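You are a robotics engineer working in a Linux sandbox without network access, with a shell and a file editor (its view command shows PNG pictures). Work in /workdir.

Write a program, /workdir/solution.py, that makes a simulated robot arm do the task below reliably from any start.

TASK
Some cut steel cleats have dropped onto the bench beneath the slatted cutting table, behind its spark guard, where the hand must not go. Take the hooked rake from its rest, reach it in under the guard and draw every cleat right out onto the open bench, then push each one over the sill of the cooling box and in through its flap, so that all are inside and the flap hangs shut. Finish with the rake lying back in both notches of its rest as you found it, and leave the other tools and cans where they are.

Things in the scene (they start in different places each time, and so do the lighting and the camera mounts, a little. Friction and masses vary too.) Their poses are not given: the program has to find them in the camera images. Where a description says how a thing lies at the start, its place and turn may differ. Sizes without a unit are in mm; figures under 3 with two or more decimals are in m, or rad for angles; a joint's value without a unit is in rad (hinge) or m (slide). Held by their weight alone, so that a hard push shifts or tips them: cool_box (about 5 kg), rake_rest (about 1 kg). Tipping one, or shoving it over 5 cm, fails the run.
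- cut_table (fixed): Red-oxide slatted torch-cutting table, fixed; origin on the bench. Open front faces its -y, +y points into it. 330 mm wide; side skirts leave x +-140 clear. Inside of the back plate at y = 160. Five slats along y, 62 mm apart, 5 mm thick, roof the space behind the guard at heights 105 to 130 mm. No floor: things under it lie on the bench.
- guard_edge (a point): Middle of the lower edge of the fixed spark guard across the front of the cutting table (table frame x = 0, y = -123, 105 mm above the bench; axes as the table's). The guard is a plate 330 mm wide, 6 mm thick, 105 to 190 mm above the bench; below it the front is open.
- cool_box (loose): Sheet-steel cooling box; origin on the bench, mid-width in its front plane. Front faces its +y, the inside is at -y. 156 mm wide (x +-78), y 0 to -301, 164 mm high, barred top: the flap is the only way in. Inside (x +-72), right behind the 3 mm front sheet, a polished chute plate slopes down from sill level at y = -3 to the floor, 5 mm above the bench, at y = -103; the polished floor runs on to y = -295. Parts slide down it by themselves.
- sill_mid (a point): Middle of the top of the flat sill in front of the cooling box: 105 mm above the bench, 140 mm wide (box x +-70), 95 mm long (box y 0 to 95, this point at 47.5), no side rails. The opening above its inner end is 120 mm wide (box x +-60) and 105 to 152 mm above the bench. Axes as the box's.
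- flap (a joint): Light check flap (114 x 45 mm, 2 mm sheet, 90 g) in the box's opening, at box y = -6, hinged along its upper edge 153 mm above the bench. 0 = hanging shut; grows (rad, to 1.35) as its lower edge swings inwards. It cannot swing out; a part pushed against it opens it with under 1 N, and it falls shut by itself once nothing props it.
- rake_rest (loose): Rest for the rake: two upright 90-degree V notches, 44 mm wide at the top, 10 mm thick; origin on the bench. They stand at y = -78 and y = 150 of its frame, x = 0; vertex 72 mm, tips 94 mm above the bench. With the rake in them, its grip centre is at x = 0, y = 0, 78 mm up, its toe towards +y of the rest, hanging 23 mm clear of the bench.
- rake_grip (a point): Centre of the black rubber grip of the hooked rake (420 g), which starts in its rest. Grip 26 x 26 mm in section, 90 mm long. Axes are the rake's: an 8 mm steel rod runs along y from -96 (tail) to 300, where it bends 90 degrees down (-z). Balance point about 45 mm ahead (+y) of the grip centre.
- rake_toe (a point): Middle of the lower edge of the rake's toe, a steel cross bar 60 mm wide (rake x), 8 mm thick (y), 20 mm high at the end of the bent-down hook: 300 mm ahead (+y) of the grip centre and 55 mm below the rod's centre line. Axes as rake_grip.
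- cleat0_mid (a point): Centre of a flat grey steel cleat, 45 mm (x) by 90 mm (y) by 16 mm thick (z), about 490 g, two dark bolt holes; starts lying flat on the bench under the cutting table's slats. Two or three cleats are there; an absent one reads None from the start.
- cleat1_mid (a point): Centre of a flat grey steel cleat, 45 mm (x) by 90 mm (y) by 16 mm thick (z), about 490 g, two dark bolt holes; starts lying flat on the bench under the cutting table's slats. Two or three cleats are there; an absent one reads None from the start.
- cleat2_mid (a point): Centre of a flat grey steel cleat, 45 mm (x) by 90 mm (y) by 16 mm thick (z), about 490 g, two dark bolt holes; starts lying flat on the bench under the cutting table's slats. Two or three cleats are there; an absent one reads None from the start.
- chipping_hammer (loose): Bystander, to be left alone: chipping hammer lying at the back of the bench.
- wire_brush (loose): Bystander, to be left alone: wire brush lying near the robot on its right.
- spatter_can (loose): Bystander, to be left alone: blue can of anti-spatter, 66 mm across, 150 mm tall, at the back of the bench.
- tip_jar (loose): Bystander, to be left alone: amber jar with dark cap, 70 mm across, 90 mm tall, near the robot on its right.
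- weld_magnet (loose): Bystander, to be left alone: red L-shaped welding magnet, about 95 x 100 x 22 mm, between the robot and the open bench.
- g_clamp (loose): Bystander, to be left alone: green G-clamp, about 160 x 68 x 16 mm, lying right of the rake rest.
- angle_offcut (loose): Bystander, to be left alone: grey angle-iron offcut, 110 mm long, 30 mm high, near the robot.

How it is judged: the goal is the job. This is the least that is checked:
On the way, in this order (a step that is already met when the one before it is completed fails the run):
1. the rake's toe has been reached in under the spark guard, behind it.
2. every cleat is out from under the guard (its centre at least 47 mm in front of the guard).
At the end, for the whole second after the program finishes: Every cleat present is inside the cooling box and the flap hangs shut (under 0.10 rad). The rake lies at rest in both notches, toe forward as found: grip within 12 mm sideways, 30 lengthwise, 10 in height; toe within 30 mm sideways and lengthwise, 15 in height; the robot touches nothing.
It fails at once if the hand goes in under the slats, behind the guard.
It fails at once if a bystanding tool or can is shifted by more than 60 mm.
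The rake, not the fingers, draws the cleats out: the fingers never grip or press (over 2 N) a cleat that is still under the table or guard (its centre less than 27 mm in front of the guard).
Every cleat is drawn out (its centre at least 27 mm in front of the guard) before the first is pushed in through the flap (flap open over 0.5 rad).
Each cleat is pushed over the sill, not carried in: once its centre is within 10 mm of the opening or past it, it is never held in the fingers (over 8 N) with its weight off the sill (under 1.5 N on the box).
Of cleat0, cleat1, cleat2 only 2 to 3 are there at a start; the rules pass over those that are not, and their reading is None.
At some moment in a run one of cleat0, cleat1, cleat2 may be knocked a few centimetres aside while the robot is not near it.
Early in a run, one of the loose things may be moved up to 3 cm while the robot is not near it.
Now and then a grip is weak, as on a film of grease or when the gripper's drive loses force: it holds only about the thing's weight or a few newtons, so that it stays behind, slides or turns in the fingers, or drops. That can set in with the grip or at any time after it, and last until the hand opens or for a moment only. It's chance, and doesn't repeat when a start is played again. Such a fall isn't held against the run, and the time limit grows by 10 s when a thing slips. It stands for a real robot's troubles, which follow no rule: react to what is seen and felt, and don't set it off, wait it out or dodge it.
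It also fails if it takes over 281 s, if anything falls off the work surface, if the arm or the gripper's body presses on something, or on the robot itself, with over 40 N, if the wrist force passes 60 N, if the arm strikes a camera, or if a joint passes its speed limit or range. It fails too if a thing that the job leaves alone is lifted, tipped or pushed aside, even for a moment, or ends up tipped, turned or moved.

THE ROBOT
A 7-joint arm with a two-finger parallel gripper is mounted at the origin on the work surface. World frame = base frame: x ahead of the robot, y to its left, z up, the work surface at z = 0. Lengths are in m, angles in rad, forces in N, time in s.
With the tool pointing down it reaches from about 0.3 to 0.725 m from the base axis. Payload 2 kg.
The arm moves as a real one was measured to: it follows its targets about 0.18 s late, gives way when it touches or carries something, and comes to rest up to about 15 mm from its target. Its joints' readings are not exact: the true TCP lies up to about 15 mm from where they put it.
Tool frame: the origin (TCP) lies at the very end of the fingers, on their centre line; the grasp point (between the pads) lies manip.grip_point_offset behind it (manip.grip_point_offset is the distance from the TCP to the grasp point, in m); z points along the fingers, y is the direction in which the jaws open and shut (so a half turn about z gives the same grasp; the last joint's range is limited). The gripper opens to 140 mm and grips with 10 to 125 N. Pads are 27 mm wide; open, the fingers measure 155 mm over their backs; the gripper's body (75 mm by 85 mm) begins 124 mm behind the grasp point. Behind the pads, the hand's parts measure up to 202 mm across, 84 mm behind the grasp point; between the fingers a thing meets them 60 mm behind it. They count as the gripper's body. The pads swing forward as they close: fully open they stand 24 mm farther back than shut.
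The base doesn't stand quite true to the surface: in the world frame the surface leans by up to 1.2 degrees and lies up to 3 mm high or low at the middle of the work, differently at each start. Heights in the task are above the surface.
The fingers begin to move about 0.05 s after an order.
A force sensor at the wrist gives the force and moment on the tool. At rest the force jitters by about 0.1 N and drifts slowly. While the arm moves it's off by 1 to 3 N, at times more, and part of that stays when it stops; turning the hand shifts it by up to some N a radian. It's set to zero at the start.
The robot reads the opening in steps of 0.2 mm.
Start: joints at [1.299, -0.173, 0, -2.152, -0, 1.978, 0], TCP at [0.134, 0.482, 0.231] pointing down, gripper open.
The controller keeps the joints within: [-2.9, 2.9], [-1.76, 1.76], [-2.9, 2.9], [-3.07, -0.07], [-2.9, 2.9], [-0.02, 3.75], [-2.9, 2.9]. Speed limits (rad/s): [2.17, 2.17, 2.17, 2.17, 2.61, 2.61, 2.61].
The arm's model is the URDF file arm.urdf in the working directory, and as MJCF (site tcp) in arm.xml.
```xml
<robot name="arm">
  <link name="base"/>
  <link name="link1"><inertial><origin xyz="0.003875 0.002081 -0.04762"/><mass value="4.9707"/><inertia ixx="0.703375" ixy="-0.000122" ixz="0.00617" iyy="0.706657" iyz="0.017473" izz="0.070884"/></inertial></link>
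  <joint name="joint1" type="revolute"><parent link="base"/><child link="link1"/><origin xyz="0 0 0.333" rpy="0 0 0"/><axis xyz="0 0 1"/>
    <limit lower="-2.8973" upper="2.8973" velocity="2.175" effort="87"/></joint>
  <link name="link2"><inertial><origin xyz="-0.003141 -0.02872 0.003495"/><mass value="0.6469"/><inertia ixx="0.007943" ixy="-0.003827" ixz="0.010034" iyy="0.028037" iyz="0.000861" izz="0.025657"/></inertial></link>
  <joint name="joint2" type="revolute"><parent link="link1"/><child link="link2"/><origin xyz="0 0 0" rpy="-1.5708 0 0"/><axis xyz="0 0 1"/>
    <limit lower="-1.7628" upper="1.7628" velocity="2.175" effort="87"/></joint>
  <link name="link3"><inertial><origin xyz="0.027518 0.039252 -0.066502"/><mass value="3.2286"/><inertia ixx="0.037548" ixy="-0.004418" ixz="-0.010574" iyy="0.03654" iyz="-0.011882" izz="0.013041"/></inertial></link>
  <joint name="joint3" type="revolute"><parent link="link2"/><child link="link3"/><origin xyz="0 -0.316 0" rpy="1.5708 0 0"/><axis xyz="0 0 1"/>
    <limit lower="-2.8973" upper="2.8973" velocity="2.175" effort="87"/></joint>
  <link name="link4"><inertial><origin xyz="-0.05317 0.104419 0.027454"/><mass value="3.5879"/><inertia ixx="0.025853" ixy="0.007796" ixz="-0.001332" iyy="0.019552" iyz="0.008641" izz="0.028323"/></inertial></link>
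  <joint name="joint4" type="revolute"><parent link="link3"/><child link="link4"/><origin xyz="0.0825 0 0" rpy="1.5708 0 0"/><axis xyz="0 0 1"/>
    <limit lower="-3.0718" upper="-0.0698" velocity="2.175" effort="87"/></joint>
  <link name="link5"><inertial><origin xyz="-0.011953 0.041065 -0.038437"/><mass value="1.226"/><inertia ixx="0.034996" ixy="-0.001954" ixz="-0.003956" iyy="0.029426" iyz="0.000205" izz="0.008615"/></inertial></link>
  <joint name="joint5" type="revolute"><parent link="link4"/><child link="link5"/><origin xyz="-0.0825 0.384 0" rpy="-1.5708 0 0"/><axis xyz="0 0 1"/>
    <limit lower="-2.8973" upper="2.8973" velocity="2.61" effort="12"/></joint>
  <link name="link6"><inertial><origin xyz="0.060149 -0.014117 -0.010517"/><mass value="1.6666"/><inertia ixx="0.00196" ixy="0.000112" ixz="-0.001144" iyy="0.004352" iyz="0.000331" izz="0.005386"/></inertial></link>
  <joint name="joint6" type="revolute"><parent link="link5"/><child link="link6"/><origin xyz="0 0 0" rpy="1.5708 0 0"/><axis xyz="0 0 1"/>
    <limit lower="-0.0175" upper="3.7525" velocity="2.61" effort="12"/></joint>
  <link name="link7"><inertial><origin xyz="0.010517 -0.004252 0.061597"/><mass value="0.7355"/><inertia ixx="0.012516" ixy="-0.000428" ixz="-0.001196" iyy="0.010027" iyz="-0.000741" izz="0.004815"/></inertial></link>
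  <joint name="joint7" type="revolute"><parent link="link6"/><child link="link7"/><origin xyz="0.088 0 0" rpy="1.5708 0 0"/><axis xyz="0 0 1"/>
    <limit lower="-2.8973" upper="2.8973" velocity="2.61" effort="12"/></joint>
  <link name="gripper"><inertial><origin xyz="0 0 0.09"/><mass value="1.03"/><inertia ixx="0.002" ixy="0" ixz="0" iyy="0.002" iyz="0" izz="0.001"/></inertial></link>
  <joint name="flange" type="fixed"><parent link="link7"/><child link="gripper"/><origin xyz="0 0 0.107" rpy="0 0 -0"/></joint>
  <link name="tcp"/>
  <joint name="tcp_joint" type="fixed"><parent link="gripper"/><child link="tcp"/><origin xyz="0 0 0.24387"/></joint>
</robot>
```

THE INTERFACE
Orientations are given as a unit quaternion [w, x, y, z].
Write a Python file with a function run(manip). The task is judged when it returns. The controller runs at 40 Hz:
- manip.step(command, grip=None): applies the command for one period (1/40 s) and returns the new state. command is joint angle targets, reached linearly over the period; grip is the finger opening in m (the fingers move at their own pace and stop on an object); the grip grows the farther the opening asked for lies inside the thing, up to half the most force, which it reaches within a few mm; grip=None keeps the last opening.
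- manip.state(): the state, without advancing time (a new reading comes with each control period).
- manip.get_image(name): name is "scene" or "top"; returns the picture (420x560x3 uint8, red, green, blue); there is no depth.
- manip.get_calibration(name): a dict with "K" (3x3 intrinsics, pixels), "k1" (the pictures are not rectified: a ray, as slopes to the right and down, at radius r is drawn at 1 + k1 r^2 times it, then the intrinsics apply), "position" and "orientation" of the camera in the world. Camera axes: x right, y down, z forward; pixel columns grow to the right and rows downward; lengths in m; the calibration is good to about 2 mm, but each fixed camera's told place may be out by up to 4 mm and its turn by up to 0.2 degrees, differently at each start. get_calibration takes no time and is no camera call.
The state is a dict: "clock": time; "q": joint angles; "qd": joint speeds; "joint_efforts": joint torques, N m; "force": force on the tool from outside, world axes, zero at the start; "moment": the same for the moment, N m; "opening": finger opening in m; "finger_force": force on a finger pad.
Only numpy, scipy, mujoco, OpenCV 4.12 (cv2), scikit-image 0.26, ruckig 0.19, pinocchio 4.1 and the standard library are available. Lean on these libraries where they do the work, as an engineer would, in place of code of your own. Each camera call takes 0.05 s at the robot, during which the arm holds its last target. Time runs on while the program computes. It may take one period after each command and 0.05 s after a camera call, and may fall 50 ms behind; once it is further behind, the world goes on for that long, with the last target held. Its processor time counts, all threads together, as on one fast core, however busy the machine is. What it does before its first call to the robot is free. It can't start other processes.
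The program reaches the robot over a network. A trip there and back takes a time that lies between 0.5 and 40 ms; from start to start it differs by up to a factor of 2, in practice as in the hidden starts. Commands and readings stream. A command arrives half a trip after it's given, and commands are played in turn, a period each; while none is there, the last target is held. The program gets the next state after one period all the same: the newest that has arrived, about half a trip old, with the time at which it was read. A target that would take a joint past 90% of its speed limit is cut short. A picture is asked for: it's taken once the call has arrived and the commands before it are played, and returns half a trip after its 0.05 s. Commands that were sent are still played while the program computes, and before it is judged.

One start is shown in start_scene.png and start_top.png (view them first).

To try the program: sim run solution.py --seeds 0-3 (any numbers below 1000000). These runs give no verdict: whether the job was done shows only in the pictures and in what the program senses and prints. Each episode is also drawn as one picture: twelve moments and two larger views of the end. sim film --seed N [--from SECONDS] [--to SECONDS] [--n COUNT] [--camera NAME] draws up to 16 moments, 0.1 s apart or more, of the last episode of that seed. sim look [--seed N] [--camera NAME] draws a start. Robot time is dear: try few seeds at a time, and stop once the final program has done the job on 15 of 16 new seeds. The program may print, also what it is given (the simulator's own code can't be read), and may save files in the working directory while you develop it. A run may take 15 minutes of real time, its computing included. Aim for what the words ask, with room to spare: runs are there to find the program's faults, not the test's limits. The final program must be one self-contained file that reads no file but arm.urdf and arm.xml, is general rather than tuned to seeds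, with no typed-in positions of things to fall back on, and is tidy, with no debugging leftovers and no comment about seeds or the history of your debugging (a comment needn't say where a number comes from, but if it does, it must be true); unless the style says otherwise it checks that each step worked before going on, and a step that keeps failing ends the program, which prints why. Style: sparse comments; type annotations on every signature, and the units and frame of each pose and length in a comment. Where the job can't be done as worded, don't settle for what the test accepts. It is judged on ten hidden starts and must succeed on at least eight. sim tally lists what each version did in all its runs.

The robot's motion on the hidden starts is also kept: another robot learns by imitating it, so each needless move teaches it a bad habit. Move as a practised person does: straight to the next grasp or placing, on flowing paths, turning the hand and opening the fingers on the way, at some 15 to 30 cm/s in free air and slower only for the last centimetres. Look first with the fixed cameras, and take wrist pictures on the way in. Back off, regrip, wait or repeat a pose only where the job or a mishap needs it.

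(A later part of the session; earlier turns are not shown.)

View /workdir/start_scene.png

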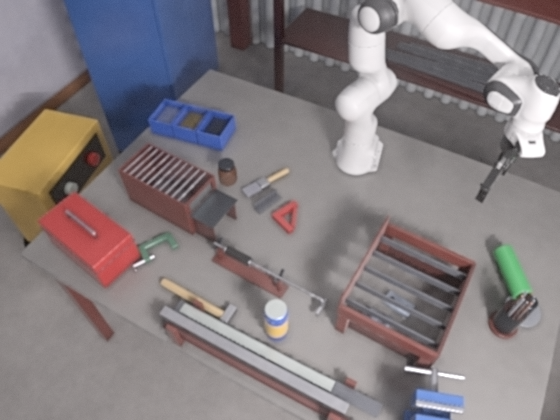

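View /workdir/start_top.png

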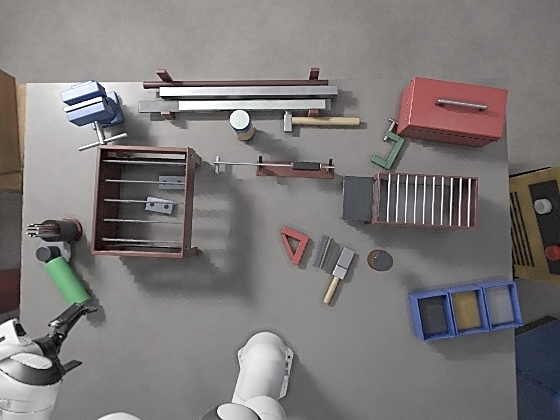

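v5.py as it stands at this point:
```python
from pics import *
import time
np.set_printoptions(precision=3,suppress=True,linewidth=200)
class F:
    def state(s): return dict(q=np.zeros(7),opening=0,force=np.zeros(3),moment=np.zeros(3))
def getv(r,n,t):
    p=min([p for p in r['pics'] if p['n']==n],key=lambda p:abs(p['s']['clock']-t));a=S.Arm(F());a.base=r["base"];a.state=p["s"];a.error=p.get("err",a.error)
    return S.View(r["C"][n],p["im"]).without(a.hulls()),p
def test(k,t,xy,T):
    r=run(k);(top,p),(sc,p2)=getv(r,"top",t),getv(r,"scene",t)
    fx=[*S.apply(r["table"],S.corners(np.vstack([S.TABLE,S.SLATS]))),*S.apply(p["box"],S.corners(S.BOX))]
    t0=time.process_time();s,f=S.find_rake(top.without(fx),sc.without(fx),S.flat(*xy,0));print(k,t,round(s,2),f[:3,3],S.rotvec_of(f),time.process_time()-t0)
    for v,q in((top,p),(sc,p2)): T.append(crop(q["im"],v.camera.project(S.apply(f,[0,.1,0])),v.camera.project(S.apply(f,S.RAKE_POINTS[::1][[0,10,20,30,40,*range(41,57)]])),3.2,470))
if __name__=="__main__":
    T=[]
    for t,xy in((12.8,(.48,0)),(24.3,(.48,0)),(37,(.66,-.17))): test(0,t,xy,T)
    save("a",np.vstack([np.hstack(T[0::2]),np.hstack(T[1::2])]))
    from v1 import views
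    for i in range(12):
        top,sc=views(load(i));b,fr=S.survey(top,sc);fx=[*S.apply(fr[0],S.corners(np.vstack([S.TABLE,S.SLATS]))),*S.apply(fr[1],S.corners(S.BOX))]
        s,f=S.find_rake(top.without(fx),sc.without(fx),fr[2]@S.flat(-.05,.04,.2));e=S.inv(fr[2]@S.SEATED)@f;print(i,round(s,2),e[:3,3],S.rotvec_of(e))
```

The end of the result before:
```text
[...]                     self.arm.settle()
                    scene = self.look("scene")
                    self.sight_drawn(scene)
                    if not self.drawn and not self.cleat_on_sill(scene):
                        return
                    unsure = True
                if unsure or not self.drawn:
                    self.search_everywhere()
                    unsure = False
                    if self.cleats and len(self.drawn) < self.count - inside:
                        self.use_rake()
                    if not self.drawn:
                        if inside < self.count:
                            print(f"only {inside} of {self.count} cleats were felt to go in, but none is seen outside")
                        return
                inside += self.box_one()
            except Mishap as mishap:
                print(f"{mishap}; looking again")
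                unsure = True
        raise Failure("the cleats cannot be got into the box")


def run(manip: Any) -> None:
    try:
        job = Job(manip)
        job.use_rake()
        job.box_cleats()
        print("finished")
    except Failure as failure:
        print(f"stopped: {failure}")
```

```bash
cd /workdir && python - <<'E'
import pickle,re,numpy as np
v=[]
for k in list(range(20,30))+[1,3,9]:
    r=pickle.load(open(f"/workdir/data/run{k}.pkl","rb"))
    for t,e in r["ev"]:
        if "  table" in e: v+=[float(x) for x in re.search(r"\[(.*)\]",e).group(1).split(",")]
print(np.c_[np.arange(0,1.2,.05)[:-1],np.histogram(v,np.arange(0,1.2,.05))[0]].round(2).tolist())
E
cat > d9.py <<'E'
from v5 import *
np.set_printoptions(legacy="1.25")
for k in list(range(20,30))+[1,3,9]:
  r=run(k)
  for p in r["pics"]:
    if p["n"]!="top" or p["s"]["clock"]>35: continue
    t=p["s"]["clock"];v,_=getv(r,"top",t);tb=r["table"];v=v.without(S.apply(tb,S.corners(np.vstack([S.TABLE,S.SLATS]))))
    f=S.find_cleats(v,S.CLEAT_LOOK,S.around(tb@S.pose((0,-.07,0)),.2),5,.15)
    for s,c in zip(S.find_cleats.dbg,f):
        l=S.apply(S.inv(tb),c[:3,3])
        if abs(l[0])<.13 and l[1]>-.188 and .25<s<.62: print(k,round(t),round(s,2),l[:2])
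E
python d9.py
```

```text
[[0.0, 0.0], [0.05, 0.0], [0.1, 34.0], [0.15, 65.0], [0.2, 59.0], [0.25, 23.0], [0.3, 12.0], [0.35, 3.0], [0.4, 0.0], [0.45, 4.0], [0.5, 7.0], [0.55, 9.0], [0.6, 29.0], [0.65, 48.0], [0.7, 42.0], [0.75, 19.0], [0.8, 22.0], [0.85, 4.0], [0.9, 0.0], [0.95, 0.0], [1.0, 0.0], [1.05, 0.0], [1.1, 0.0]]
20 0 0.61 [-0.001 -0.002]
20 0 0.27 [ 0.073 -0.066]
20 7 0.61 [-0.001 -0.002]
20 7 0.27 [ 0.073 -0.066]
20 13 0.62 [-0.001 -0.002]
21 0 0.61 [-0.003  0.001]
21 8 0.61 [-0.003  0.001]
22 0 0.26 [ 0.076 -0.076]
22 8 0.26 [ 0.076 -0.079]
23 0 0.28 [-0.007 -0.062]
23 0 0.25 [ 0.122 -0.034]
23 7 0.28 [-0.008 -0.062]
23 7 0.26 [ 0.122 -0.034]
23 13 0.28 [-0.007 -0.062]
24 0 0.61 [-0.087 -0.022]
24 0 0.34 [-0.129 -0.079]
24 0 0.29 [ 0.06 -0.06]
24 7 0.61 [-0.087 -0.022]
24 7 0.33 [-0.129 -0.079]
24 7 0.29 [ 0.06  -0.061]
24 15 0.34 [-0.129 -0.079]
24 24 0.61 [-0.087 -0.022]
24 24 0.34 [-0.129 -0.079]
24 29 0.62 [-0.087 -0.022]
24 29 0.34 [-0.129 -0.079]
24 35 0.62 [-0.087 -0.022]
24 35 0.33 [-0.129 -0.079]
25 0 0.53 [ 0.079 -0.001]
25 0 0.26 [ 0.072 -0.061]
25 8 0.53 [ 0.079 -0.001]
25 30 0.42 [-0.026 -0.188]
26 0 0.6 [0.001 0.019]
26 8 0.26 [ 0.122 -0.085]
26 12 0.62 [0.001 0.019]
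26 12 0.26 [ 0.122 -0.085]
27 0 0.31 [ 0.084 -0.064]
27 8 0.29 [ 0.084 -0.064]
28 0 0.36 [-0.075 -0.07 ]
28 0 0.33 [ 0.066 -0.057]
28 8 0.36 [-0.075 -0.07 ]
28 8 0.33 [ 0.066 -0.057]
28 14 0.36 [-0.075 -0.07 ]
29 0 0.26 [-0.064 -0.077]
29 8 0.25 [-0.064 -0.077]
29 14 0.26 [-0.072 -0.077]
29 20 0.26 [-0.064 -0.076]
3 33 0.59 [-0.081 -0.071]
9 0 0.26 [-0.069  0.06 ]
```

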